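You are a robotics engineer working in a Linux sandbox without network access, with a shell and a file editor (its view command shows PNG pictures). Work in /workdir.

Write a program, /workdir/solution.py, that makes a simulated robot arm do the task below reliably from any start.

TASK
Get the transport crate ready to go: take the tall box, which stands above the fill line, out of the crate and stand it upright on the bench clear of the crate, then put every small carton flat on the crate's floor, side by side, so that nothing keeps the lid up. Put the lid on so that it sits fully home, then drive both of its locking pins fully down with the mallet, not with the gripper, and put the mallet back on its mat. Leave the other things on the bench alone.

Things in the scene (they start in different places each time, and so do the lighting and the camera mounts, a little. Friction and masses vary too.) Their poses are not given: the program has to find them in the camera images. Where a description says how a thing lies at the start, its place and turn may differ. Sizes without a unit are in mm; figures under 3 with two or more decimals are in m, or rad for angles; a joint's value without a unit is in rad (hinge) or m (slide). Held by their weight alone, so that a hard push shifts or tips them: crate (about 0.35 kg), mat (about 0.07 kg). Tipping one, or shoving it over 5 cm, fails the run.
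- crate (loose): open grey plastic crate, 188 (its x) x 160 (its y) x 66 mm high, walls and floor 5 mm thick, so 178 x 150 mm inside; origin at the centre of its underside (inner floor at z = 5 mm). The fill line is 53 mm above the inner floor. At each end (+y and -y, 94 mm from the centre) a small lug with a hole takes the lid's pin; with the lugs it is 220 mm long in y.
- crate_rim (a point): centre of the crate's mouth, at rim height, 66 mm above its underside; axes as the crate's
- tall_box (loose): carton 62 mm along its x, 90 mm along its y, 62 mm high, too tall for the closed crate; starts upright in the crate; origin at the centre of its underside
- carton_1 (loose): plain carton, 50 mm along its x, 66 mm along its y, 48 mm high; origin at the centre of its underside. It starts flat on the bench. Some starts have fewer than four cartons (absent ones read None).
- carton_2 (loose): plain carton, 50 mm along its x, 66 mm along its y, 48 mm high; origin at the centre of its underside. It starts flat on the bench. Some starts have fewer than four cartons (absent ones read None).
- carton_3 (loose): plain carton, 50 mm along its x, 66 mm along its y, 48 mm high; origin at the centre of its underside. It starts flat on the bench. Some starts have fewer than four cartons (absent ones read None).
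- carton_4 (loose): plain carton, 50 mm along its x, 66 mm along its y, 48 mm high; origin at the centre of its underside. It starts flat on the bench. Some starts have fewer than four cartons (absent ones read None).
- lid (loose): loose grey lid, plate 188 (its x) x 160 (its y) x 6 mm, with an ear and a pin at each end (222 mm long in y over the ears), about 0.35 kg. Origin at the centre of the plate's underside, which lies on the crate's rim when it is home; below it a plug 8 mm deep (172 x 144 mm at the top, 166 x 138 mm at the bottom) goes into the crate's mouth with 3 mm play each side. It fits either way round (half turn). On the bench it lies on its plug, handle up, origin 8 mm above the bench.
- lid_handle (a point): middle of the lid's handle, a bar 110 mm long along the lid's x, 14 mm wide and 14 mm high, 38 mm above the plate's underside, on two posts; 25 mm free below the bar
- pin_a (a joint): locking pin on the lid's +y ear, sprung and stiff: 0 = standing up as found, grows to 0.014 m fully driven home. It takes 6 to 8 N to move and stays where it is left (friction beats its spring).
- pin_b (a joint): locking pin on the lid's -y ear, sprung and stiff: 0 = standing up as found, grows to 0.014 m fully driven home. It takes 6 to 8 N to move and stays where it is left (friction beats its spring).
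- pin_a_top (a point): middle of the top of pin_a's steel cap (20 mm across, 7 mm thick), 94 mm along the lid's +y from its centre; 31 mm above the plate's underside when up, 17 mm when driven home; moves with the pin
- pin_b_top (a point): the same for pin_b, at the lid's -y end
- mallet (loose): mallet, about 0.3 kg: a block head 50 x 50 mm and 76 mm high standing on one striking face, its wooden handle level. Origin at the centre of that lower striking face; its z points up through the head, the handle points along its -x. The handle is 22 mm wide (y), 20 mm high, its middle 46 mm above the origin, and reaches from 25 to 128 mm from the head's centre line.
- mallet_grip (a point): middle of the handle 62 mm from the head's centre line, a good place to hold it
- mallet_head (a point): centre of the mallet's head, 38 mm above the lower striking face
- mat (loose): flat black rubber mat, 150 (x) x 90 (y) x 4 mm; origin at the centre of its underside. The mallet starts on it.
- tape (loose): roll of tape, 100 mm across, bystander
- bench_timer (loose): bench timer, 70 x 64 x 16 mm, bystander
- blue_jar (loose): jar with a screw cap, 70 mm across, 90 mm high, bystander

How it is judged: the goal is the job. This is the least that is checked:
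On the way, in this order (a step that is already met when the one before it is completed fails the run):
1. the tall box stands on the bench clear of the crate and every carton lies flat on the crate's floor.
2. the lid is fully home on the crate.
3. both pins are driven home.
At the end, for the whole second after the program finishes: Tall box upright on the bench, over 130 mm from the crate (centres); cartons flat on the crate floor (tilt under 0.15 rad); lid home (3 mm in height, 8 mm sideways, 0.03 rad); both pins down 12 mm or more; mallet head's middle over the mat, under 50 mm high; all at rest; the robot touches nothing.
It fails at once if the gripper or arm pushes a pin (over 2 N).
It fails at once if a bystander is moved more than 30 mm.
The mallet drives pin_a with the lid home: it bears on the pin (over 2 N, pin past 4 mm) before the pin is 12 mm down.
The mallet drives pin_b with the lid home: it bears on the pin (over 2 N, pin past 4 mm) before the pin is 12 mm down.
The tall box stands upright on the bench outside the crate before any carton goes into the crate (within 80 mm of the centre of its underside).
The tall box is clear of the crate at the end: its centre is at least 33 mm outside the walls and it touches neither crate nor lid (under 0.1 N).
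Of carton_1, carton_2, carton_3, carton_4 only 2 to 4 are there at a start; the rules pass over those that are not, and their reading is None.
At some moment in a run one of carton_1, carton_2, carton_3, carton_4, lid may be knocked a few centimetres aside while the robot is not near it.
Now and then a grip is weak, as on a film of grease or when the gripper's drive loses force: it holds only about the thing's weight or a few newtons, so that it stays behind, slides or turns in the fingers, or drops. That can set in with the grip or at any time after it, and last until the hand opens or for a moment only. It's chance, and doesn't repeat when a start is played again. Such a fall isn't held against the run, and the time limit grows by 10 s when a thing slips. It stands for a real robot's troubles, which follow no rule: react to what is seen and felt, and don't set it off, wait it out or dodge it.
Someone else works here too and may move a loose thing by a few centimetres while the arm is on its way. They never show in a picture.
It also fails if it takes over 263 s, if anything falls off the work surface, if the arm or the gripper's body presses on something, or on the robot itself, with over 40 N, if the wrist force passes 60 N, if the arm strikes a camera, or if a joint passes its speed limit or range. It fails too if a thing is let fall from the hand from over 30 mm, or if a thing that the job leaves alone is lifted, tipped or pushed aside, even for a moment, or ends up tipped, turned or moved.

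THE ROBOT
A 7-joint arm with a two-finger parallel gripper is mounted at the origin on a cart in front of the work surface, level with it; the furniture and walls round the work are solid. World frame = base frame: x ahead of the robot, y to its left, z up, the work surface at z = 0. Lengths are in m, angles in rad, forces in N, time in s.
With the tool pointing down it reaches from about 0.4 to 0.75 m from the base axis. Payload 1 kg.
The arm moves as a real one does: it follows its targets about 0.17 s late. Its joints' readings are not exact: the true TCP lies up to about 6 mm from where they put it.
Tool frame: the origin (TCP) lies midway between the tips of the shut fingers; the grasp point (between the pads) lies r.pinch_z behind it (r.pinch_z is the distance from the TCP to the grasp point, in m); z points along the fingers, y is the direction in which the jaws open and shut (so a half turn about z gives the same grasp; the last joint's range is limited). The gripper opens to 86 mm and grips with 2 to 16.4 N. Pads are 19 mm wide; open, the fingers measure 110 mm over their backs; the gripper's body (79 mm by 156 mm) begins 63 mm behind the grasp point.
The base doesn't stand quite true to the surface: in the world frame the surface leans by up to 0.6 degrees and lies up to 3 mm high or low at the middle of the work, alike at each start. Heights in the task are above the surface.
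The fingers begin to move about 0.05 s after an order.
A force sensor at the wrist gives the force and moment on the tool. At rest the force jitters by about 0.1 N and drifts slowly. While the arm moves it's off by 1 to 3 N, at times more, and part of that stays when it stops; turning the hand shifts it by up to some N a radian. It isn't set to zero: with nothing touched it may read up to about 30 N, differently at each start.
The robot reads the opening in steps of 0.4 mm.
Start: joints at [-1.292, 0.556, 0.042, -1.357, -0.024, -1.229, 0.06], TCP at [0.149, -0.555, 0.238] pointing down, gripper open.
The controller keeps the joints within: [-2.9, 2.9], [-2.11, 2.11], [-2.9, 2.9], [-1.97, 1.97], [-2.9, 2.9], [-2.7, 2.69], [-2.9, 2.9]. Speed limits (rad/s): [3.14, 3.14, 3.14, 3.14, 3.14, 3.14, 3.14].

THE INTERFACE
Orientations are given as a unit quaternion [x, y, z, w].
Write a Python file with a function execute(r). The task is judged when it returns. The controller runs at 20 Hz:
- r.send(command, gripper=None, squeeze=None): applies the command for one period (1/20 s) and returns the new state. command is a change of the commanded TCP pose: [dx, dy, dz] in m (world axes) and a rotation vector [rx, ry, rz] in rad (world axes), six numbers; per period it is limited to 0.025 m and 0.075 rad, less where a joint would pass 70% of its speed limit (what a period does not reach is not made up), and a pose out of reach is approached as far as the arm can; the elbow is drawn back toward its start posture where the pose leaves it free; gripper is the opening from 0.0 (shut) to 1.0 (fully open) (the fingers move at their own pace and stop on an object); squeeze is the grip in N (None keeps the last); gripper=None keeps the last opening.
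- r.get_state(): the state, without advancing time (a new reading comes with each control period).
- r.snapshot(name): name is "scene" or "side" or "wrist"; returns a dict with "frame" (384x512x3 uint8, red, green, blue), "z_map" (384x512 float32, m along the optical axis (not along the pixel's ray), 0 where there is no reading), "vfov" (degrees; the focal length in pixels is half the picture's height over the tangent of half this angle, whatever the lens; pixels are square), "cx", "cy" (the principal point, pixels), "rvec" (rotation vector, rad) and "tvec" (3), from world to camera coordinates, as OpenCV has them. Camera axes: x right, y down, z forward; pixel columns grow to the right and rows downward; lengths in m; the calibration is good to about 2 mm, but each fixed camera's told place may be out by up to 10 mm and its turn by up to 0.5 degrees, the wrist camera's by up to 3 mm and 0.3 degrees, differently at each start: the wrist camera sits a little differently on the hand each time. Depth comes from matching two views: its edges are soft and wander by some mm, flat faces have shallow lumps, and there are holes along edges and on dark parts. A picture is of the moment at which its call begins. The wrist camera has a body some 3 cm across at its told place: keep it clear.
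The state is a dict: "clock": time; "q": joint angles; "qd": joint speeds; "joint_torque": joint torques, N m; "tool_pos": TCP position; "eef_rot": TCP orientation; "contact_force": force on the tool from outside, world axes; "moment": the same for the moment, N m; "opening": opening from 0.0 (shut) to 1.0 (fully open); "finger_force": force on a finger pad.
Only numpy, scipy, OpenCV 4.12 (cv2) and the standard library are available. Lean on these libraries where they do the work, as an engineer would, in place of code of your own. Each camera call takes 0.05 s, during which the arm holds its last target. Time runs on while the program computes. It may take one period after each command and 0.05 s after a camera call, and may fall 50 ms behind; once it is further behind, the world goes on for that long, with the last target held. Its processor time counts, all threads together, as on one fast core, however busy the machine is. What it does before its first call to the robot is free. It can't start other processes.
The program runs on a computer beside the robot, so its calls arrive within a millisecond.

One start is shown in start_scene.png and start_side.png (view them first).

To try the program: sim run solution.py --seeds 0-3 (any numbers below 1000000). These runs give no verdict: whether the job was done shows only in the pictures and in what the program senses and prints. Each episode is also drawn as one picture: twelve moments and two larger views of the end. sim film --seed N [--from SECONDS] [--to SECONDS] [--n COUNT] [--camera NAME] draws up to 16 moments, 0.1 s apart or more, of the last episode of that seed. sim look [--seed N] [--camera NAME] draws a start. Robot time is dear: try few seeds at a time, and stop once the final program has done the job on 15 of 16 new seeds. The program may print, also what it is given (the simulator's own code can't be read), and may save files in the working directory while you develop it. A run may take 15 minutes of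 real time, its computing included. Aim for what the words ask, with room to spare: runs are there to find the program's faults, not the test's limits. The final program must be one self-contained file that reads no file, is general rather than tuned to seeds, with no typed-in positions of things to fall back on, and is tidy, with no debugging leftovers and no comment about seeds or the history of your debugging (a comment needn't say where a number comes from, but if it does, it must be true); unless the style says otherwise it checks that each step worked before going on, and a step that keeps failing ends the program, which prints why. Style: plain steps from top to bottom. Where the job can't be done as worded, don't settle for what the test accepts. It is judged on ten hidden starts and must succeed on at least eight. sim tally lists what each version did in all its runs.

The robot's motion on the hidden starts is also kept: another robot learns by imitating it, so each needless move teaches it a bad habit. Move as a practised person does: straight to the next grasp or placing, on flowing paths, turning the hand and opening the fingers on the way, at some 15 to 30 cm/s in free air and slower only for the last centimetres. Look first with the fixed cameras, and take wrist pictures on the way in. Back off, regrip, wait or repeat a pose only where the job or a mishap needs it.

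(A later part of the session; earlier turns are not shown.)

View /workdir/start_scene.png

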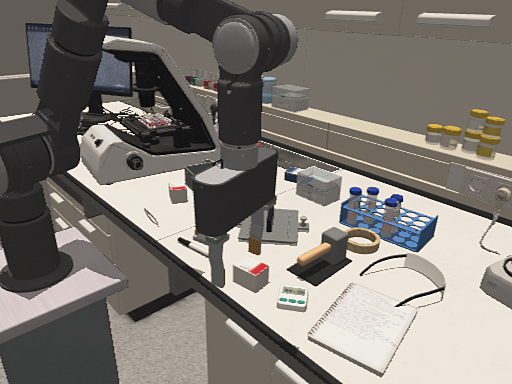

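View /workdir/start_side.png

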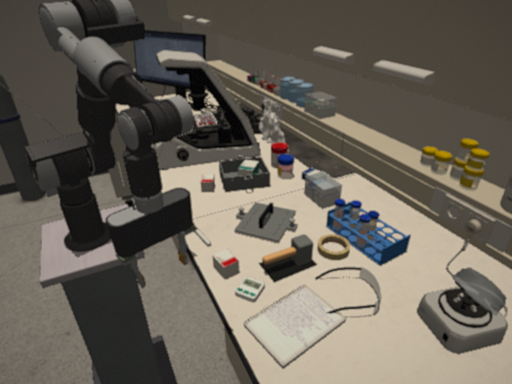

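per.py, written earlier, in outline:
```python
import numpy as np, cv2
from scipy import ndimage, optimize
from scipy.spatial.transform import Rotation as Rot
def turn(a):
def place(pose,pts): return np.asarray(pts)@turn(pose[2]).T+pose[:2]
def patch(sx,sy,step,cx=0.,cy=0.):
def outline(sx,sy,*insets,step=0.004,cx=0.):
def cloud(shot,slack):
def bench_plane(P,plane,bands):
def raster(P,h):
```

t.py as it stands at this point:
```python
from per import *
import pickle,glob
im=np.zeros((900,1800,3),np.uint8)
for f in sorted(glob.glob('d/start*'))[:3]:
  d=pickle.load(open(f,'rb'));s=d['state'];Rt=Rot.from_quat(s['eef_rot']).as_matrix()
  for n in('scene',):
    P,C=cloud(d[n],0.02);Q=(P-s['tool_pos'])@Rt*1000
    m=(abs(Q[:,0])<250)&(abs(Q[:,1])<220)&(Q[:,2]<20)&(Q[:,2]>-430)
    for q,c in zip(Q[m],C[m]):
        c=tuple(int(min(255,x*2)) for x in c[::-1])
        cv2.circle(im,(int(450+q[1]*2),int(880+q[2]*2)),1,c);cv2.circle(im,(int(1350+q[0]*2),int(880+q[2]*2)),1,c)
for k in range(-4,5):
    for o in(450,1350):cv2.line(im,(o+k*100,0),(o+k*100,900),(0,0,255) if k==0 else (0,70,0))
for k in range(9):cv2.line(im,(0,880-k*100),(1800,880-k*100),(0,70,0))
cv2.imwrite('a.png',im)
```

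```bash
cd /workdir; cat > solution.py <<'E'
"""Pack the transport crate: tall box out, cartons in, lid on, pins driven with the mallet.

The fixed cameras give a rough height map of the bench, and wrist pictures taken on the way
replace it piece by piece with a fine one. Things are found by fitting their known shapes to
that map, and grasps, places and paths are checked for room against it.

A thing's pose is (x, y, yaw), its x axis lying across the direction in which it is gripped.
A hand pose is (x, y, z, yaw) with the tool pointing down. "Heights" are above the bench.
"""
from dataclasses import dataclass

import cv2
import numpy as np
from scipy import ndimage, optimize
from scipy.spatial.transform import Rotation

cv2.setNumThreads(1)

PERIOD = 0.05
START_TCP = (0.149, -0.555, 0.238)     # the controller's first target
SPEED, NEAR_SPEED, TOUCH_SPEED = 0.28, 0.11, 0.03
ACCELERATION = 0.7
TURN_RADIUS = 0.2                      # a turn of 1 rad counts as this much path
YAW_RANGE = 2.3                        # hand yaw either side of the arm's bearing
REACH = (0.41, 0.72)
FULL_OPENING = 0.086
SQUEEZE = 16.4
PAD_HALF_WIDTH = 0.0095
PATH_GAP = 0.012                       # kept round whatever travels over the bench
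TRIES = 5

CELL = 0.002
MAP_CORNER = np.array([0.2, -0.65])
MAP_SIZE = (376, 600)

RIM, FLOOR, MAT_TOP = 0.066, 0.005, 0.004
PLUG = 0.008
PIN_OFFSET, PIN_UP, PIN_DOWN = 0.094, 0.031, 0.017
MALLET_GRIP = 0.045                    # from the head's centre line


class Mishap(Exception):
    """Something went wrong that a fresh look and another try may put right."""


class GiveUp(Exception):
    """The job cannot go on."""


# ---------------------------------------------------------------- geometry

def to_world(poses, points):
    """Points given in the frame of one or many (x, y, ..., yaw) poses, in world x, y."""
    poses, points = np.asarray(poses)[..., None, :], np.asarray(points)
    c, s = np.cos(poses[..., -1]), np.sin(poses[..., -1])
    return np.stack([poses[..., 0] + c * points[:, 0] - s * points[:, 1],
                     poses[..., 1] + s * points[:, 0] + c * points[:, 1]], -1)


def to_local(pose, points):
    return to_world([0, 0, -pose[-1]], np.atleast_2d(points)[:, :2] - pose[:2])


def wrap(angle, period=2 * np.pi):
    return (angle + period / 2) % period - period / 2


def ease(u):
    u = np.clip(u, 0, 1)
    return u * u * (3 - 2 * u)


def patch(sx, sy, step, cx=0.0, cy=0.0):
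    """Points that fill a rectangle."""
    xs = cx + np.linspace(-sx / 2, sx / 2, int(np.ceil(sx / step)) + 1)
    ys = cy + np.linspace(-sy / 2, sy / 2, int(np.ceil(sy / step)) + 1)
    return np.stack(np.meshgrid(xs, ys), -1).reshape(-1, 2)


def outline(sx, sy, insets=(0.0,), step=0.005, cx=0.0, cy=0.0):
    """Points round a rectangle, once for each inset (negative: outside it)."""
    sides = []
    for inset in insets:
        a, b = sx - 2 * inset, sy - 2 * inset
        for sign in (1, -1):
            sides += [patch(a, 0, step, cx, cy + sign * b / 2),
                      patch(0, b, step, cx + sign * a / 2, cy)]
    return np.vstack(sides)


def circle(radius, cx=0.0):
    angles = np.linspace(0, 2 * np.pi, 24, endpoint=False)
    return np.c_[cx + radius * np.cos(angles), radius * np.sin(angles)]


def cells(xy):
    """Map indices of world points."""
    ij = np.rint((np.asarray(xy) - MAP_CORNER) / CELL).astype(int)
    return np.clip(ij[..., 0], 0, MAP_SIZE[0] - 1), np.clip(ij[..., 1], 0, MAP_SIZE[1] - 1)


def disc(radius):
    size = 2 * int(round(radius / CELL)) + 1
    return cv2.getStructuringElement(cv2.MORPH_ELLIPSE, (size, size))


def footprint(pose, points, margin):
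    """Map mask of the convex hull of a thing's points, widened by a margin."""
    i, j = cells(to_world(pose, points))
    mask = np.zeros(MAP_SIZE, np.uint8)
    cv2.fillConvexPoly(mask, cv2.convexHull(np.c_[j, i].astype(np.int32)), 1)
    return cv2.dilate(mask, disc(margin)) > 0


def distance_to(mask):
    return cv2.distanceTransform((~mask).astype(np.uint8), cv2.DIST_L2, 5) * CELL


CELL_XY = MAP_CORNER + CELL * np.stack(np.indices(MAP_SIZE), -1)
CELL_RANGE = np.linalg.norm(CELL_XY, axis=-1)


# ---------------------------------------------------------------- the things and the hand

INSIDE, OUTSIDE = (0.002, 0.005, 0.010), (-0.002, -0.005)


def flat_top(sx, sy, top, slack=0.004, cx=0.0):
    """A level rectangle with a drop all round, as (points, lowest, highest height) bands."""
    return [(outline(sx, sy, INSIDE, cx=cx), top - slack, top + slack),
            (outline(sx, sy, OUTSIDE, cx=cx), -1.0, top - slack)]


def crate_shape():
    def beside_lugs(points):
        return points[np.abs(points[:, 0]) > 0.022]
    return [(outline(0.188, 0.160, (0.0015, 0.0035)), RIM - 0.006, RIM + 0.005),
            (beside_lugs(outline(0.188, 0.160, (-0.004, 0.009))), -1.0, RIM - 0.006)]


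def lid_shape(base):
    plate, bar = base + 0.014, base + 0.053
    around = outline(0.188, 0.160, OUTSIDE, 0.008)
    return [(outline(0.188, 0.160, INSIDE[:2], 0.008), plate - 0.004, plate + 0.005),
            (around[np.abs(around[:, 0]) > 0.022], -1.0, plate - 0.004),
            (patch(0.104, 0.008, 0.003), bar - 0.008, bar + 0.005)]


def mallet_shape(base):
    head, handle = base + 0.076, base + 0.056
    beside = np.vstack([patch(0.09, 0.003, 0.003, -0.08, y) for y in (-0.0145, 0.0145)])
    return flat_top(0.05, 0.05, head, 0.008) + [
        (patch(0.095, 0.016, 0.004, -0.078), handle - 0.008, handle + 0.006),
        (beside, -1.0, handle - 0.008)]


@dataclass(frozen=True)
class Thing:
    name: str
    width: float        # between the pads
    top: float          # height of the gripped part's top above the thing's underside
    hang: float         # how far its underside hangs below the TCP
    solids: tuple       # (x centre, x size, y size, underside, top) of its blocks
    shape: object       # height of its underside -> bands to fit
    grip_x: float = 0.0
    period: float = np.pi   # the turn after which it looks the same

    def corners(self):
        return np.vstack([patch(sx, sy, 1.0, cx) for cx, sx, sy, _, _ in self.solids])


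def box_thing(name, sx, sy, height, hang):
    return Thing(name, sy, height, hang, ((0.0, sx, sy, 0.0, height),),
                 lambda base: flat_top(sx, sy, base + height))


TALL_BOX = box_thing("tall box", 0.090, 0.062, 0.062, 0.034)
CARTON = box_thing("carton", 0.066, 0.050, 0.048, 0.020)
LID = Thing("lid", 0.014, 0.053, 0.031,
            ((0.0, 0.188, 0.160, 0.0, 0.014), (0.0, 0.034, 0.222, 0.0, 0.039)), lid_shape)
MALLET = Thing("mallet", 0.022, 0.056, 0.032,
               ((0.0, 0.05, 0.05, 0.0, 0.076), (-0.0765, 0.103, 0.022, 0.036, 0.056)),
               mallet_shape, -MALLET_GRIP, 2 * np.pi)
CRATE_CORNERS = np.vstack([patch(0.192, 0.164, 1.0), patch(0.034, 0.220, 1.0)])
MAT_SIZE = (0.150, 0.090)
SLOTS = np.array([[-0.038, -0.036], [0.038, -0.036], [-0.038, 0.036], [0.038, 0.036]])

# Solid parts of the robot as (points in the hand's frame, underside above the TCP):
# the gripper's body, the wrist camera and the wrist joint.
BODY = [(outline(0.079, 0.156, step=0.01), 0.074), (circle(0.018, 0.071), 0.125),
        (circle(0.08), 0.27)]


def fingers(opening):
    """The fingers as solid parts: slim at the pads, thicker above them."""
    return [(np.vstack([patch(0.019, thick, 0.003, 0.0, side * (opening + thick) / 2)
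                        for side in (1, -1)]), underside)
            for thick, underside in ((0.007, 0.0), (0.012, 0.03))]


@dataclass
class Load:
    """A thing in the hand."""
    thing: Thing
    pose: np.ndarray    # its pose in the hand's frame
    hang: float
    opening: float

    def parts(self):
        return [(to_world(self.pose, patch(sx, sy, 0.008, cx)), underside - self.hang)
                for cx, sx, sy, underside, _ in self.thing.solids]

    def hand_at(self, xy, yaw):
        """The hand's (x, y, yaw) that puts the thing's origin at xy, the hand turned to yaw."""
        return np.r_[xy - to_world([0, 0, yaw], [self.pose[:2]])[0], yaw]


# ---------------------------------------------------------------- the arm

class Arm:
    def __init__(self, r):
        self.r = r
        self.state = r.get_state()
        heading = Rotation.from_quat(self.state["eef_rot"]).apply([1, 0, 0])
        self.pose = np.array([*START_TCP, np.arctan2(heading[1], heading[0])])
        self.speed = 0.0
        self.opening = FULL_OPENING
        self.load = None
        self.forces = [np.array(self.state["contact_force"])]

    def gap(self):
        return self.state["opening"] * FULL_OPENING

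    def force(self):
        return np.mean(self.forces[-4:], axis=0)

    def step(self, pose):
        """One control period; notices a load that has left the fingers."""
        move = pose - self.pose
        self.state = self.r.send([*move[:3], 0.0, 0.0, move[3]],
                                 self.opening / FULL_OPENING, SQUEEZE)
        self.pose = np.array(pose)
        self.forces.append(np.array(self.state["contact_force"]))
        if self.load and self.gap() < self.load.opening - 0.006:
            name, self.load = self.load.thing.name, None
            raise Mishap(f"the {name} slipped out of the fingers")

    def follow(self, path, speed, end_speed=0.0, leave=0.0, force_limit=None):
        """Move smoothly along a path, keeping the speed from the move before.

        Returns the rest of the path once only the length `leave` is left, or None if the
        force on the tool changed by more than the limit, in which case the arm stops.
        """
        path, s = resample(np.vstack([self.pose, path]))
        limits = speed_limits(path, s, speed, end_speed)
        unloaded, at = self.force(), 0.0
        while at < s[-1] - leave - 1e-9:
            ahead = np.interp(at + self.speed * PERIOD / 2, s, limits)
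            self.speed = max(min(self.speed + ACCELERATION * PERIOD, ahead), 0.015)
            at = min(at + self.speed * PERIOD, s[-1])
            self.step(np.array([np.interp(at, s, column) for column in path.T]))
            if force_limit and np.linalg.norm(self.forces[-1] - unloaded) > force_limit:
                self.halt()
                return None
        if leave == 0:
            self.speed = min(self.speed, end_speed)
        return np.vstack([self.pose, path[s > at], path[-1]])

    def halt(self):
        """Stop where the arm really is, which is a little behind its target."""
        target = np.r_[self.state["tool_pos"], self.pose[3]]
        while (left := np.linalg.norm(target - self.pose)) > 1e-6:
            self.step(self.pose + (target - self.pose) * min(1.0, 0.015 / left))
        self.speed = 0.0

    def move_fingers(self, opening):
        """Open or shut the fingers and wait until they have stopped."""
        self.opening = opening
        for n in range(25):
            before = self.gap()
            self.step(self.pose)
            if n >= 2 and abs(self.gap() - before) < 0.0006:
                break

    def release(self, opening):
        self.load = None
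        self.move_fingers(opening)


def resample(path):
    """The path at even steps, and the length along it, turns included."""
    steps = np.linalg.norm(np.diff(path, axis=0) * [1, 1, 1, TURN_RADIUS], axis=1)
    s = np.r_[0, np.cumsum(steps + 1e-9)]
    even = np.linspace(0, s[-1], int(s[-1] / 0.004) + 3)
    return np.stack([np.interp(even, s, column) for column in path.T], 1), even


def speed_limits(path, s, speed, end_speed):
    """Top speed at each point of a path: slower in bends, braking in time for them."""
    heading = np.diff(path, axis=0) * [1, 1, 1, TURN_RADIUS] / s[1]
    bend = np.linalg.norm(np.diff(heading, axis=0), axis=1) / s[1]
    in_bends = np.clip(np.sqrt(ACCELERATION / (bend + 1e-6)), min(0.07, speed), speed)
    energy = np.r_[speed, in_bends, end_speed] ** 2 + 2 * ACCELERATION * s
    return np.sqrt(np.maximum(np.minimum.accumulate(energy[::-1])[::-1]
                              - 2 * ACCELERATION * s, 0))


# ---------------------------------------------------------------- seeing

def focal_length(shot):
    return shot["z_map"].shape[0] / 2 / np.tan(np.radians(shot["vfov"]) / 2)


def point_cloud(shot, slack):
    """World points and brightness of a picture's pixels, without those on depth edges."""
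    depth, square = shot["z_map"], np.ones((3, 3), np.uint8)
    spread = cv2.dilate(depth, square) - cv2.erode(np.where(depth > 0, depth, 9), square)
    v, u = np.nonzero((depth > 0) & (spread < slack * depth))
    z, f = depth[v, u], focal_length(shot)
    points = np.stack([(u - shot["cx"]) / f * z, (v - shot["cy"]) / f * z, z], 1)
    points = (points - shot["tvec"]) @ Rotation.from_rotvec(shot["rvec"]).as_matrix()
    return points, cv2.cvtColor(shot["frame"], cv2.COLOR_RGB2GRAY)[v, u]


def in_hand_frame(points, state):
    """World points with x along the tool's x, y to its left and z up from the TCP."""
    axes = Rotation.from_quat(state["eef_rot"]).as_matrix() * [1, -1, -1]
    return (points - state["tool_pos"]) @ axes


def fit_plane(points, plane, bands):
    """Refine z = a x + b y + c on the points within ever narrower bands round it."""
    rows = np.c_[points[:, :2], np.ones(len(points))]
    for band in bands:
        off = points[:, 2] - rows @ plane
        near = np.abs(off) < band
        if near.sum() > 30:
            plane = plane + np.linalg.lstsq(rows[near], off[near], rcond=None)[0]
    return plane


def level_on_bench(points, grey, plane, bands):
    """The bench's plane in one picture, and the bench's brightness."""
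    points, grey = points[::11], grey[::11]
    near = np.abs(points[:, 2] - points[:, :2] @ plane[:2] - plane[2]) < bands[0]
    near &= CELL_RANGE[cells(points[:, :2])] < REACH[1] + 0.1
    if near.sum() < 200:
        return plane, 255.0
    bright = np.percentile(grey[near], 80)
    return fit_plane(points[near & (grey > 0.72 * bright)], plane, bands), bright


def rasterize(xy, values):
    """The greatest value in each map cell, NaN where there is none."""
    i, j = cells(xy)
    grid = np.full(MAP_SIZE[0] * MAP_SIZE[1], -9, np.float32)
    np.maximum.at(grid, i * MAP_SIZE[1] + j, values.astype(np.float32))
    grid = grid.reshape(MAP_SIZE)
    grid[[0, -1]] = grid[:, [0, -1]] = -9
    return np.where(grid > -9, grid, np.nan)


def fill_holes(grid, radius):
    known = np.nan_to_num(grid, nan=-9)
    filled = np.where(known > -9, known, cv2.dilate(known, disc(radius)))
    return np.where(filled > -9, filled, np.nan)


class Bench:
    """What is known of the bench: heights and shades (1 = bare bench) on a grid."""

    def __init__(self, arm):
        self.arm = arm
        self.plane = np.zeros(3)
        self.fine = np.full(MAP_SIZE, np.nan, np.float32)
        self.rough, self.shade = self.look_from_afar()
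        tall = (self.rough > 0.1).astype(np.uint8)
        self.tall = np.where(cv2.morphologyEx(tall, cv2.MORPH_OPEN, disc(0.006)), self.rough, 0)
        self.tall_distance = distance_to(self.tall > 0)
        self.camera_error = self.measure_camera_error()
        self.in_hand = np.zeros((0, 3))
        self.merge()

    def look_from_afar(self):
        xy, heights, shades = [], [], []
        for name in ("scene", "side"):
            points, grey = point_cloud(self.arm.r.snapshot(name), 0.035)
            plane, bright = level_on_bench(points, grey, np.zeros(3), (0.025, 0.012, 0.006))
            height = points[:, 2] - points[:, :2] @ plane[:2] - plane[2]
            keep = (height > -0.02) & (height < 0.48)
            keep &= np.linalg.norm(points[:, :2] - self.arm.pose[:2], axis=1) > 0.13
            xy.append(points[keep, :2])
            heights.append(height[keep])
            shades.append(grey[keep] / bright)
        return [fill_holes(rasterize(np.vstack(xy), np.concatenate(values)), 0.006)
                for values in (heights, shades)]

    def measure_camera_error(self):
        """How far off the wrist camera shows the open fingers, whose place is known."""
        state = self.arm.r.get_state()
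        x, y, z = in_hand_frame(point_cloud(self.arm.r.snapshot("wrist"), 0.05)[0], state).T
        shank = (z > 0.045) & (z < 0.065) & (x > 0.003) & (x < 0.02) & (np.abs(y) < 0.07)
        front = np.median(x[shank])
        shank &= np.abs(x - front) < 0.001
        middle = np.mean([np.percentile(y[shank & (y * side > 0)], [5, 95]) for side in (1, -1)])
        return np.array([front - PAD_HALF_WIDTH, middle, 0.0])

    def look(self):
        """Take a wrist picture and put what it shows into the map."""
        state = self.arm.r.get_state()
        shot = self.arm.r.snapshot("wrist")
        points, grey = point_cloud(shot, 0.05)
        axes = Rotation.from_quat(state["eef_rot"]).as_matrix() * [1, -1, -1]
        points -= axes @ self.camera_error
        local = in_hand_frame(points, state)
        own = (np.abs(local[:, 0]) < 0.05) & (np.abs(local[:, 1]) < 0.09) & (local[:, 2] > -0.008)
        if load := self.arm.load:
            spread = np.abs(to_world(load.pose, load.thing.corners())).max(0) + 0.012
            own |= (np.abs(local[:, :2]) < spread).all(1) & (local[:, 2] > -load.hang - 0.004)
        self.in_hand = local[own]
        points, grey = points[~own], grey[~own]
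        self.plane, bright = level_on_bench(points, grey, self.plane, (0.012, 0.004, 0.002))
        height = points[:, 2] - self.level(points)
        keep = height > -0.02
        seen = rasterize(points[keep, :2], height[keep])
        shade = rasterize(points[keep, :2], grey[keep] / bright)
        known = np.isfinite(seen)
        stale = cv2.dilate(known.astype(np.uint8), disc(0.004)) > 0
        stale |= self.seen_through(shot)
        self.fine[stale], self.rough[stale] = seen[stale], np.nan
        self.shade[known] = shade[known]
        self.merge()

    def seen_through(self, shot):
        """Cells whose top the picture shows to be no longer there."""
        i, j = np.nonzero((self.height > 0.01) & (self.tall == 0))
        xy = CELL_XY[i, j]
        tops = np.c_[xy, self.height[i, j] + self.level(xy)]
        x, y, z = (Rotation.from_rotvec(shot["rvec"]).apply(tops) + shot["tvec"]).T
        scale = focal_length(shot) / np.maximum(z, 1e-3)
        depth = ndimage.map_coordinates(shot["z_map"], [y * scale + shot["cy"],
                                                        x * scale + shot["cx"]], order=0)
        gone = np.zeros(MAP_SIZE, bool)
        gone[i, j] = (z > 0.05) & (depth > z + 0.012)
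        return gone

    def merge(self):
        fine = fill_holes(self.fine, 0.004)
        self.is_fine = np.isfinite(fine)
        self.height = np.where(self.is_fine, fine, self.rough)

    def level(self, xy):
        """World z of the bench."""
        return np.asarray(xy)[..., :2] @ self.plane[:2] + self.plane[2]

    def set_heights(self, mask, height):
        """Note a change that the robot has made itself."""
        self.fine[mask], self.rough[mask] = height, np.nan
        self.merge()

    def height_at(self, pose, points):
        """Median measured height over some points of a thing, NaN if few were seen."""
        heights = self.fine[cells(to_world(pose, points))]
        heights = heights[np.isfinite(heights)]
        return float(np.median(heights)) if len(heights) > 0.25 * len(points) else np.nan

    def fit(self, bands, near, reach, turn, grid=None):
        """The pose within `reach` and `turn` of `near` at which a shape fits the map best.

        Returns it with the share of the shape that was seen and the share of that which agrees.
        """
        points = np.vstack([band[0] for band in bands])
        layer = np.concatenate([np.full(len(band[0]), k) for k, band in enumerate(bands)])
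        radius = np.linalg.norm(points, axis=1).max()
        half = int((reach + radius) / CELL) + 4
        size = 2 * half + 1
        centre = CELL_XY[cells(near[:2])]
        span = CELL * np.arange(-half, half + 1)
        window = (self.fine if grid is None else grid)[np.ix_(*cells(centre + span[:, None]))]
        known = np.isfinite(window).astype(np.float32)
        votes = np.stack([cv2.GaussianBlur(2 * ((window > low) & (window <= high)) - known,
                                           (0, 0), 0.8) for _, low, high in bands])

        few = slice(None, None, len(points) // 130 + 1)
        yaws = near[2] + np.linspace(-turn, turn, 2 * int(turn * radius / 0.007) + 3)
        shifts = np.arange(-2 * int(reach / CELL / 2), int(reach / CELL) + 1, 2)
        shifts = np.stack(np.meshgrid(shifts, shifts), -1).reshape(-1, 2)
        spots = np.rint(to_world(np.outer(yaws, [0, 0, 1]), points[few]) / CELL).astype(int) + half
        spots = (spots @ [size, 1] + layer[few] * size * size).astype(np.int32)
        scores = votes.ravel()[spots[:, None] + (shifts @ [size, 1]).astype(np.int32)[:, None]]
        scores = scores.mean(-1) - 0.001 * np.linalg.norm(shifts, axis=1)
        best_yaw, best_shift = np.unravel_index(scores.argmax(), scores.shape)

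        def misfit(guess):
            i, j = (to_world(guess, points) / CELL + half).T
            return -ndimage.map_coordinates(votes.reshape(-1, size), [i + layer * size, j],
                                            order=1).mean()

        guess = np.r_[shifts[best_shift] * CELL, yaws[best_yaw]]
        simplex = guess + np.vstack([np.zeros(3), np.diag([0.003, 0.003, 0.003 / radius])])
        result = optimize.minimize(misfit, guess, method="Nelder-Mead", options={
            "initial_simplex": simplex, "xatol": 5e-4, "fatol": 5e-4, "maxfev": 90})
        i, j = np.clip(np.rint(to_world(result.x, points) / CELL + half), 0, size - 1).astype(int).T
        seen = max(known[i, j].mean(), 1e-3)
        return result.x + [*centre, 0], seen, (1 - result.fun / seen) / 2

    def obstacles(self, without=None):
        """Heights to keep clear of; what no camera has seen may hide a carton."""
        height = np.maximum(np.nan_to_num(self.height, nan=CARTON.top), self.tall)
        return height if without is None else np.where(without, 0, height)

    def room(self, poses, height, parts, obstacles):
        """Sideways room round solid parts at each hand pose, with the TCP at a height."""
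        room = np.full(len(poses), 0.1)
        for points, underside in parts:
            distance = distance_to(obstacles > height + underside - 0.004)
            room = np.minimum(room, distance[cells(to_world(poses, points))].min(-1))
        return room


class Sighting:
    """Where a thing is, brought up to date from the map on request."""

    def __init__(self, name, bands, pose, period=np.pi, exact=False):
        self.name, self.bands, self.period = name, bands, period
        self.pose, self.exact, self.seen = np.array(pose, float), exact, False

    def update(self, bench, reach=0.05):
        """Fit the shape close to where it was, then farther off. True if it was found."""
        searches = [(0.008, 0.08)] * self.exact + [(reach, 0.6 if self.exact else self.period / 2)]
        for search, enough in zip(searches[::-1], (0.78, 0.84)):
            pass
        self.seen = False
        for k, search in enumerate(searches):
            pose, seen, agrees = bench.fit(self.bands, self.pose, *search)
            print(f"  fit {self.name} {np.round(pose, 4)} seen {seen:.2f} agrees {agrees:.2f} {search}")
            if seen > 0.45 and agrees > (0.78 if k == len(searches) - 1 else 0.84):
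                self.pose, self.exact, self.seen = pose, True, True
                break
        return self.seen

    def confirm(self):
        if not self.seen:
            raise Mishap(f"the {self.name} is not where it was last seen")


def densest(mask, size):
    """Centre of the square of the given size, within reach, that holds most of a mask."""
    n = int(size / CELL)
    density = cv2.blur(cv2.blur(mask.astype(np.float32), (n, n)), (n // 2, n // 2))
    density[CELL_RANGE > REACH[1]] = 0
    return np.r_[CELL_XY[np.unravel_index(density.argmax(), MAP_SIZE)], 0.0]


def first_guesses(bench):
    """Rough places of the crate, the lid and the mallet: grey things of different heights."""
    grey = (bench.shade < 0.6) & (bench.tall_distance > 0.02)
    height = bench.height
    crate = densest(grey & (height > 0.03) & (height < 0.08), 0.17)
    elsewhere = ~footprint(crate, circle(0.115), 0.0)
    lid = densest(grey & elsewhere & (height > 0.006) & (height < 0.04), 0.16)
    mallet = densest(grey & elsewhere & (height > 0.065) & (height < 0.095), 0.045)
    return crate, lid, mallet


def check_grip(arm, bench):
    """See in the last wrist picture how the load sits in the hand."""
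    load = arm.load
    x, y = to_local(load.pose, bench.in_hand).T
    faces = []
    for cx, sx, sy, _, top in load.thing.solids[:1 if load.thing is LID else 2]:
        on = (np.abs(x - cx) < sx / 2 - 0.006) & (np.abs(y) < sy / 2 - 0.006)
        faces.append(bench.in_hand[on] - [0, 0, top - load.thing.hang])
    points = np.vstack(faces)[::5]
    if len(points) < 40:
        raise Mishap(f"the {load.thing.name} has turned in the fingers")
    plane = fit_plane(points, np.array([0, 0, np.median(points[:, 2])]), (0.015, 0.006, 0.003))
    print(f"  grip {load.thing.name} n={len(points)} {np.round(plane, 4)} ff={arm.state['finger_force']:.1f}")
    return plane


# ---------------------------------------------------------------- moving about

def hand_parts(arm):
    if arm.load:
        return fingers(arm.load.opening) + arm.load.parts()
    return fingers(arm.opening) + fingers(arm.gap())


def lowest_safe(arm, bench, path):
    """The lowest z at each point of a path at which the fingers and the load clear the bench."""
    obstacles = cv2.dilate(np.minimum(bench.obstacles(), 0.1), disc(PATH_GAP))
    heights = [obstacles[cells(to_world(path, points))].max(-1) - underside
               for points, underside in hand_parts(arm)]
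    return np.max(heights, axis=0) + PATH_GAP + bench.level(path)


def plan_arc(arm, bench, goal, rise):
    """Up, over and down to the goal, with corners as round as the things below allow."""
    start = arm.pose
    length = max(np.linalg.norm(goal[:2] - start[:2]), 1e-4)
    corner = min(length / 2, 0.08)
    t = np.linspace(0, 1, 16)
    along = np.r_[corner * t ** 2, np.linspace(corner, length - corner, 22)[1:-1],
                  length - corner * t[::-1] ** 2]
    path = start + np.outer(along / length, goal - start)

    # Turn the hand where it swings clear of tall things.
    swing = max([0.09] + [np.linalg.norm(p, axis=1).max() for p, _ in hand_parts(arm)])
    free = np.clip((bench.tall_distance[cells(path[:, :2])] - swing) / 0.03, 0.02, 1)
    progress = np.cumsum(np.r_[0, np.diff(along) + 1e-9] * free)
    share = progress / progress[-1]
    path[:, 3] = start[3] + (goal[3] - start[3]) * (share + ease(share)) / 2

    safe = lowest_safe(arm, bench, path)
    cruise = max(max(safe.max(), start[2] + rise, goal[2]) + min(0.022, corner), start[2])
    path[:, 2] = cruise
    fall = (1 - t[:-1]) ** 2
    for part, end in ((slice(0, 15), start[2] + rise), (slice(-1, -16, -1), goal[2])):
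        path[part, 2] = cruise - fall * min(cruise - end, ((cruise - safe[part]) / fall).min())
    return np.vstack([start, path, goal])


def fly(arm, bench, aim, rise=0.01):
    """Travel to 2 cm above where the approach begins, looking and re-aiming on the way.

    aim() gives the final hand pose and the z at which hand or load first comes between
    things; the last such answer is returned.
    """
    def hover(goal, entry):
        return np.r_[goal[:2], entry + 0.02, goal[3]]

    goal, entry = aim()
    path = plan_arc(arm, bench, hover(goal, entry), rise)
    while True:
        length = resample(path)[1][-1]
        leave = 0.0 if length < 0.13 else max(0.08, length - 0.15)
        path = arm.follow(path, SPEED, NEAR_SPEED, leave, force_limit=14.0)
        if path is None:
            raise Mishap("the hand met something on its way")
        bench.look()
        if arm.load:
            check_grip(arm, bench)
        goal, entry = aim()
        if leave == 0:
            return goal, entry
        path, s = resample(path)
        path += np.outer(ease(s / (0.85 * s[-1])), hover(goal, entry) - path[-1])
        level_part = np.linalg.norm(path[:, :2] - goal[:2], axis=1) > 0.01
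        if (level_part & (lowest_safe(arm, bench, path) > path[:, 2] + PATH_GAP)).any():
            print("  replanned")
            path = plan_arc(arm, bench, hover(goal, entry), 0.0)


def come_down(arm, goal, entry, end_speed=0.0):
    """Line up above the entry height, then go straight down. False if stopped by a touch."""
    lined_up = np.r_[goal[:2], min(entry + 0.01, arm.pose[2]), goal[3]]
    u = np.linspace(0, 1, 10)
    path = arm.pose + np.outer(u * (2 - u), lined_up - arm.pose)
    path[:, 2] = arm.pose[2] + u * u * (lined_up[2] - arm.pose[2])
    return arm.follow(np.vstack([path, goal]), NEAR_SPEED, end_speed, force_limit=6.0) is not None


def rise(arm, by):
    arm.follow([arm.pose + [0, 0, by, 0]], NEAR_SPEED)


def yaw_options(xy, yaw, period=np.pi):
    """The hand yaws, a period apart, that the last joint can take at a place."""
    bearing = np.arctan2(xy[1], xy[0])
    options = bearing + wrap(yaw - bearing, period) + period * np.arange(-12, 13)
    return options[np.abs(options - bearing) <= YAW_RANGE]


def best_hand_pose(arm, bench, poses, height, parts, obstacles, last=None):
    """Of some hand poses (x, y, yaw), the one with least turning that leaves room."""
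    poses = np.array(poses)
    room = bench.room(poses, height, parts, obstacles)
    yaw = arm.pose[3] if last is None else last[3]
    outward = np.abs(poses[:, 2] - np.arctan2(poses[:, 1], poses[:, 0]))
    cost = np.abs(poses[:, 2] - yaw) + 0.2 * outward + 250 * np.maximum(0.025 - room, 0)
    x, y, yaw = poses[cost.argmin()]
    print(f"  pose {x:.3f} {y:.3f} {yaw:.2f} room {room[cost.argmin()]:.3f}")
    return np.array([x, y, bench.level([x, y]) + height, yaw])


# ---------------------------------------------------------------- picking and placing

def finger_plan(bench, thing, pose, base):
    """Opening and sideways shift that best fit the fingers in beside a thing, and their room."""
    obstacles = bench.obstacles(footprint(pose, thing.corners(), 0.005))
    if thing is LID:
        return thing.width + 0.04, 0.0, 0.02
    plays = np.arange(0.002, 0.0125, 0.001)
    grip = to_world(pose, [[thing.grip_x, 0]])[0]
    chosen, rooms = [], []
    for side in (1, -1):
        spots = to_world([*grip, pose[2]], np.outer(side * (thing.width / 2 + plays), [0, 1]))
        finger = [(points[points[:, 1] * side > 0], underside) for points, underside in fingers(1e-6)]
        room = bench.room(np.c_[spots, np.full(len(plays), pose[2])], base + thing.hang,
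                          finger, obstacles)
        room = np.minimum(room, plays)
        chosen.append(plays[room.argmax()])
        rooms.append(room.max())
    return thing.width + sum(chosen), (chosen[0] - chosen[1]) / 2, min(rooms)


def pick(arm, bench, thing, sighting, base, also=None):
    """Fly to a thing whose underside is at the height `base`, and grip it."""
    goal = None

    def aim():
        nonlocal goal
        if also:
            also()
        sighting.update(bench)
        pose = sighting.pose
        opening, shift, room = (finger_plan(bench, thing, pose, base) if sighting.exact
                                else (FULL_OPENING, 0.0, 0.0))
        print(f"  fingers {opening:.3f} {shift:.4f} room {room:.3f}")
        if arm.state["tool_pos"][2] > RIM:
            arm.opening = min(opening, FULL_OPENING)
        xy = to_world(pose, [[thing.grip_x, shift]])[0]
        yaws = yaw_options(xy, pose[2]) if sighting.exact else [np.arctan2(xy[1], xy[0])]
        goal = best_hand_pose(arm, bench, [[*xy, yaw] for yaw in yaws], base + thing.hang,
                              BODY, bench.obstacles(), goal if sighting.exact else None)
        top = max(solid[4] for solid in thing.solids + ((0, 0, 0, 0, thing.top),))
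        return goal, goal[2] - thing.hang + top

    goal, entry = fly(arm, bench, aim)
    sighting.confirm()
    if not come_down(arm, goal, entry):
        raise Mishap(f"the fingers touched something beside the {thing.name}")
    arm.move_fingers(0.0)
    print(f"  gripped {arm.gap():.4f} t={arm.state['clock']:.1f} err {np.round(arm.state['tool_pos'] - arm.pose[:3], 4)}")
    if abs(arm.gap() - thing.width) > 0.005:
        raise Mishap(f"the fingers did not close squarely on the {thing.name}")
    along = to_local(goal, sighting.pose)[0, 0]
    facing = 0.0 if np.cos(sighting.pose[2] - goal[3]) > 0 else np.pi
    arm.load = Load(thing, np.array([along, 0.0, facing]), thing.hang, arm.gap())
    bench.set_heights(footprint(sighting.pose, thing.corners(), 0.005), base)


def set_down(arm, bench, goal, entry):
    """Lower the load until it stands, and let go of it."""
    load = arm.load
    if come_down(arm, goal + [0, 0, 0.006, 0], entry, TOUCH_SPEED):
        arm.follow([goal], TOUCH_SPEED, force_limit=5.0)
    short = arm.pose[2] - goal[2]
    if short > 0.012:
        raise Mishap(f"the {load.thing.name} came down on something")
    pose = np.r_[to_world(arm.pose, [load.pose[:2]])[0], arm.pose[3] + load.pose[2]]
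    base = goal[2] - bench.level(goal) - load.hang
    arm.step(arm.pose)
    print(f"  set down short {short:.4f} t={arm.state['clock']:.1f} err {np.round(arm.state['tool_pos'] - arm.pose[:3], 4)}")
    arm.release(load.opening + 0.014)
    for cx, sx, sy, _, top in load.thing.solids[:1 if load.thing is LID else 2]:
        bench.set_heights(footprint(pose, patch(sx, sy, 1.0, cx), 0.0), base + top)
    return pose


def free_spot(arm, bench, crate, last):
    """A hand pose that stands the load on bare bench, well clear of everything."""
    load = arm.load
    bare = np.where(bench.is_fine, bench.height < 0.0035, bench.height < 0.011)
    bare &= bench.shade > np.where(bench.is_fine, 0.25, 0.45)
    bare = cv2.morphologyEx(bare.astype(np.uint8), cv2.MORPH_CLOSE, disc(0.002)) > 0
    distance = distance_to(~bare)
    from_crate = np.linalg.norm(CELL_XY - crate.pose[:2], axis=-1)
    allowed = (CELL_RANGE > REACH[0]) & (CELL_RANGE < REACH[1]) & (distance > 0.035)
    allowed &= (from_crate > 0.17) & (bench.tall_distance > 0.11)
    spots = CELL_XY[::4, ::4][allowed[::4, ::4]]
    reference = arm.pose if last is None else last
    yaws = reference[3] + np.linspace(-np.pi / 2, np.pi / 2, 13)
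    poses = np.c_[np.repeat(spots, len(yaws), 0), np.tile(yaws, len(spots))]
    if last is not None:
        poses = np.vstack([last[[0, 1, 3]], poses])
    poses = poses[np.abs(poses[:, 2] - np.arctan2(poses[:, 1], poses[:, 0])) < YAW_RANGE]
    _, sx, sy, _, _ = load.thing.solids[0]
    edge = np.vstack([outline(sx, sy, step=0.015), patch(0.019, sy + 0.03, 1.0)])
    room = distance[cells(to_world(poses, edge))].min(-1)
    if len(poses) == 0 or room.max() < 0.008:
        raise GiveUp(f"there is no free place on the bench for the {load.thing.name}")
    cost = (np.linalg.norm(poses[:, :2] - reference[:2], axis=1)
            + 0.1 * np.abs(poses[:, 2] - reference[3]) + 0.4 * (1 - np.minimum(room / 0.04, 1)) ** 2
            + 1.0 * (room < 0.008))
    x, y, yaw = poses[cost.argmin()]
    print(f"  spot {x:.3f} {y:.3f} {yaw:.2f} room {room[cost.argmin()]:.3f} n={len(poses)}")
    return np.array([x, y, bench.level([x, y]) + load.hang, yaw])


# ---------------------------------------------------------------- the steps

def take_out_tall_box(arm, bench, crate, box):
    def crate_first():
        if crate.update(bench, 0.06) and not box.exact:
            box.pose = crate.pose.copy()

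    pick(arm, bench, TALL_BOX, box, FLOOR, crate_first)
    goal = None

    def aim():
        nonlocal goal
        goal = free_spot(arm, bench, crate, goal)
        return goal, goal[2] + 0.02

    box.pose = set_down(arm, bench, *fly(arm, bench, aim))
    box.bands = TALL_BOX.shape(0.0)


def loose_cartons(bench, others):
    """Cartons on the bench: lumps of their height that are none of the other things."""
    lumps = (bench.height > 0.033) & (bench.height < 0.062) & (bench.tall_distance > 0.03)
    lumps &= ~others & (CELL_RANGE < REACH[1] + 0.02)
    lumps = cv2.morphologyEx(lumps.astype(np.uint8), cv2.MORPH_OPEN, disc(0.012))
    count, _, stats, centres = cv2.connectedComponentsWithStats(lumps)
    return [MAP_CORNER + CELL * centres[k, ::-1] for k in range(1, count)
            if stats[k, cv2.CC_STAT_AREA] * CELL ** 2 > 0.0009]


def taken_area(crate, box, lid, mallet):
    return (footprint(crate.pose, CRATE_CORNERS, 0.004)
            | footprint(box.pose, TALL_BOX.corners(), 0.008)
            | footprint(lid.pose, circle(0.07), 0.0) | footprint(mallet.pose, circle(0.04), 0.0))


def pack_carton(arm, bench, crate, place):
    carton = Sighting("carton", CARTON.shape(0.0), [*place, 0.0])
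    pick(arm, bench, CARTON, carton, 0.0)
    goal = None
    free = [slot for slot in SLOTS if not
            bench.height_at(crate.pose, patch(0.04, 0.05, 0.005, *slot)) > 0.025]
    slot = max(free, key=lambda s: bench.tall_distance[cells(to_world(crate.pose, [s])[0])])

    def aim():
        nonlocal goal
        crate.update(bench)
        xy = to_world(crate.pose, [slot])[0]
        poses = [arm.load.hand_at(xy, yaw) for yaw in yaw_options(xy, crate.pose[2] + np.pi / 2)]
        goal = best_hand_pose(arm, bench, poses, FLOOR + arm.load.hang, BODY, bench.tall, goal)
        return goal, goal[2] + RIM - FLOOR

    set_down(arm, bench, *fly(arm, bench, aim))


def put_lid_on(arm, bench, crate, lid):
    pick(arm, bench, LID, lid, 0.0)
    goal = None

    def aim():
        nonlocal goal
        crate.update(bench)
        xy = crate.pose[:2]
        poses = [arm.load.hand_at(xy, yaw) for yaw in yaw_options(xy, crate.pose[2])]
        goal = best_hand_pose(arm, bench, poses, RIM - PLUG + arm.load.hang, BODY, bench.tall, goal)
        return goal, goal[2] + PLUG

    lid.pose = set_down(arm, bench, *fly(arm, bench, aim))
    lid.bands = LID.shape(RIM - PLUG)
    bench.set_heights(footprint(lid.pose, patch(0.11, 0.014, 1.0), 0.0), RIM - PLUG + LID.top)


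def drive_pin(arm, bench, lid, side):
    goal = None

    def aim():
        nonlocal goal
        lid.update(bench)
        xy = to_world(lid.pose, [[0, side * PIN_OFFSET]])[0]
        yaw = arm.pose[3] if goal is None else goal[3]
        poses = [arm.load.hand_at(xy, yaw) for yaw in yaw_options(xy, yaw, np.pi / 12)]
        height = RIM + PIN_DOWN + arm.load.hang
        goal = best_hand_pose(arm, bench, poses, height, BODY, bench.tall, goal)
        return goal, goal[2] + PIN_UP - PIN_DOWN

    goal, entry = fly(arm, bench, aim)
    come_down(arm, np.r_[goal[:2], entry + 0.004, goal[3]], entry, TOUCH_SPEED)
    n = len(arm.forces)
    arm.follow([goal - [0, 0, 0.004, 0]], TOUCH_SPEED, force_limit=13.0)
    for _ in range(4):
        arm.step(arm.pose)
    print("  press", np.round([f[2] - arm.forces[n][2] for f in arm.forces[n:]], 1), arm.pose[2] - goal[2], arm.state["tool_pos"][2] - goal[2])


def execute(r):
    arm = Arm(r)
    bench = Bench(arm)
    crate_guess, lid_guess, mallet_guess = first_guesses(bench)
    print(crate_guess, lid_guess, mallet_guess, bench.camera_error)
    crate = Sighting("crate", crate_shape(), crate_guess)
    box = Sighting("tall box", TALL_BOX.shape(FLOOR), crate_guess)
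    lid = Sighting("lid", LID.shape(0.0), lid_guess)
    mallet = Sighting("mallet", MALLET.shape(0.003), mallet_guess, 2 * np.pi)

    take_out_tall_box(arm, bench, crate, box)
    while places := loose_cartons(bench, taken_area(crate, box, lid, mallet)):
        print("cartons", np.round(places, 3))
        pack_carton(arm, bench, crate, min(places, key=lambda p: np.linalg.norm(p - arm.pose[:2])))
    put_lid_on(arm, bench, crate, lid)
    pick(arm, bench, MALLET, mallet, MAT_TOP)
    home = arm.pose.copy()
    for side in sorted((1, -1), key=lambda s: -np.linalg.norm(
            to_world(lid.pose, [[0, s * PIN_OFFSET]])[0] - home[:2])):
        drive_pin(arm, bench, lid, side)
    set_down(arm, bench, *fly(arm, bench, lambda: (home, home[2] + 0.01)))
    rise(arm, 0.06)
    for side in (1, -1):
        print(bench.height_at(lid.pose, patch(0.01, 0.01, 0.002, 0, side * PIN_OFFSET)))
E
cat > dbg.py <<'E'
import sys,pickle,time,traceback,types,os
import numpy as np
src=open('/workdir/solution.py').read()
sol=types.ModuleType('sol');sys.modules['sol']=sol;exec(compile(src,'solution.py','exec'),sol.__dict__)
class Proxy:
    def __init__(s,r):s.r=r;s.log=[];s.pinch_z=r.pinch_z
    def get_state(s):
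        a=s.r.get_state();s.log.append(('get',None,a));return a
    def send(s,*a):
        b=s.r.send(*a);s.log.append(('send',a,b));return b
    def snapshot(s,n):
        a=s.r.snapshot(n);s.log.append(('snap',n,a));return a
def execute(r):
    p=Proxy(r);out=[]
    def pr(*a):
        t=[l[2]['clock'] for l in p.log[-5:] if l[0]!='snap']
        out.append('%.2f '%(t[-1] if t else 0)+' '.join(map(str,a)))
        if not str(a[0]).startswith('  '):print(out[-1])
    sol.print=pr
    try: sol.execute(p)
    except Exception: print(traceback.format_exc())
    f=p.log[0][2]['contact_force']
    key='%d'%(time.time()*1000)
    pickle.dump(p.log,open('/workdir/d/run_%s.pkl'%key,'wb'));open('/workdir/d/run_%s.txt'%key,'w').write('\n'.join(out));print('KEY',key)
E
cat > run.sh <<'E'
#!/bin/bash
# usage: run.sh seeds ; records each run as d/s<seed>.pkl/.txt
sim run dbg.py --seeds $1 > d/out.txt 2>&1
awk '/^seed [0-9]+:/{s=$2;sub(":","",s)} /KEY/{print s,$2}' d/out.txt | while read s k; do mv d/run_$k.pkl d/s$s.pkl; mv d/run_$k.txt d/s$s.txt; done
grep -v KEY d/out.txt
E
chmod +x run.sh
cat > t.py <<'E'
import pickle,glob,time,numpy as np,cv2
import solution as S
from per import show
class R:
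    def __init__(s,d):s.d=d
    def get_state(s):return s.d['state']
    def snapshot(s,n):return s.d[n]
ims=[]
for f in sorted(glob.glob('d/start*')):
    t=time.process_time();arm=S.Arm(R(pickle.load(open(f,'rb'))));b=S.Bench(arm);g=S.first_guesses(b);t=time.process_time()-t
    others=S.footprint(g[0],S.circle(0.11),0)|S.footprint(g[1],S.circle(0.07),0)|S.footprint(g[2],S.circle(0.04),0)
    c=S.loose_cartons(b,others)
    print(f,'%.2f'%t,np.round(np.array(g)[:,:2].ravel(),3),len(c),b.camera_error.round(4))
    im=show(b.height)
    for p,col in list(zip(g,[(255,255,255),(255,0,255),(0,0,0)]))+[(p,(0,0,255)) for p in c]:
        i,j=S.cells(p[:2]);cv2.circle(im,(int(j),int(i)),6,col,-1)
    ims.append(im[:320,50:520][::-1,::-1])
cv2.imwrite('a.png',np.vstack([np.hstack(ims[i:i+4]) for i in range(0,16,4)]))
E
python3 t.py
```

View /workdir/a.png

```text
d/start_00.pkl 0.24 [ 0.602  0.114  0.612 -0.224  0.54  -0.412] 4 [-0.0019 -0.002   0.    ]
d/start_01.pkl 0.26 [ 0.518 -0.214  0.504  0.152  0.48  -0.436] 2 [-0.0013  0.001   0.    ]
d/start_02.pkl 0.22 [ 0.644  0.172  0.618 -0.188  0.522 -0.39 ] 3 [-0.002  -0.0014  0.    ]
d/start_03.pkl 0.22 [ 0.622 -0.248  0.572  0.11   0.52  -0.418] 2 [-0.0001 -0.0013  0.    ]
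d/start_04.pkl 0.22 [ 0.556  0.202  0.576 -0.194  0.486 -0.338] 2 [ 0.0007 -0.001   0.    ]
d/start_05.pkl 0.21 [ 0.61  -0.232  0.616  0.142  0.586 -0.418] 4 [ 0.0016 -0.0016  0.    ]
d/start_06.pkl 0.21 [ 0.624  0.122  0.58  -0.204  0.58  -0.426] 3 [-0.0002 -0.0019  0.    ]
d/start_07.pkl 0.22 [ 0.57  -0.138  0.598  0.138  0.544 -0.436] 4 [-0.0002 -0.0001  0.    ]
d/start_08.pkl 0.22 [ 0.61   0.194  0.638 -0.192  0.472 -0.392] 5 [-0.0007  0.0001  0.    ]
d/start_09.pkl 0.19 [ 0.602 -0.146  0.566  0.158  0.536 -0.336] 2 [-0.0007 -0.0023  0.    ]
d/start_10.pkl 0.19 [ 0.61   0.188  0.63  -0.256  0.574 -0.426] 4 [-0.0014  0.0009  0.    ]
d/start_11.pkl 0.21 [ 0.606  0.172  0.572 -0.196  0.492 -0.348] 2 [-0.002  -0.0017  0.    ]
d/start_12.pkl 0.21 [ 0.614 -0.162  0.586  0.166  0.58  -0.426] 3 [ 0.0005 -0.001   0.    ]
d/start_13.pkl 0.21 [ 0.556 -0.178  0.504  0.156  0.562 -0.396] 2 [-0.0001 -0.0023  0.    ]
d/start_14.pkl 0.20 [ 0.648 -0.168  0.61   0.076  0.562 -0.364] 4 [-0.0014 -0.0017  0.    ]
d/start_15.pkl 0.21 [ 0.514  0.118  0.57  -0.276  0.568 -0.442] 2 [0.0001 0.0015 0.    ]
```

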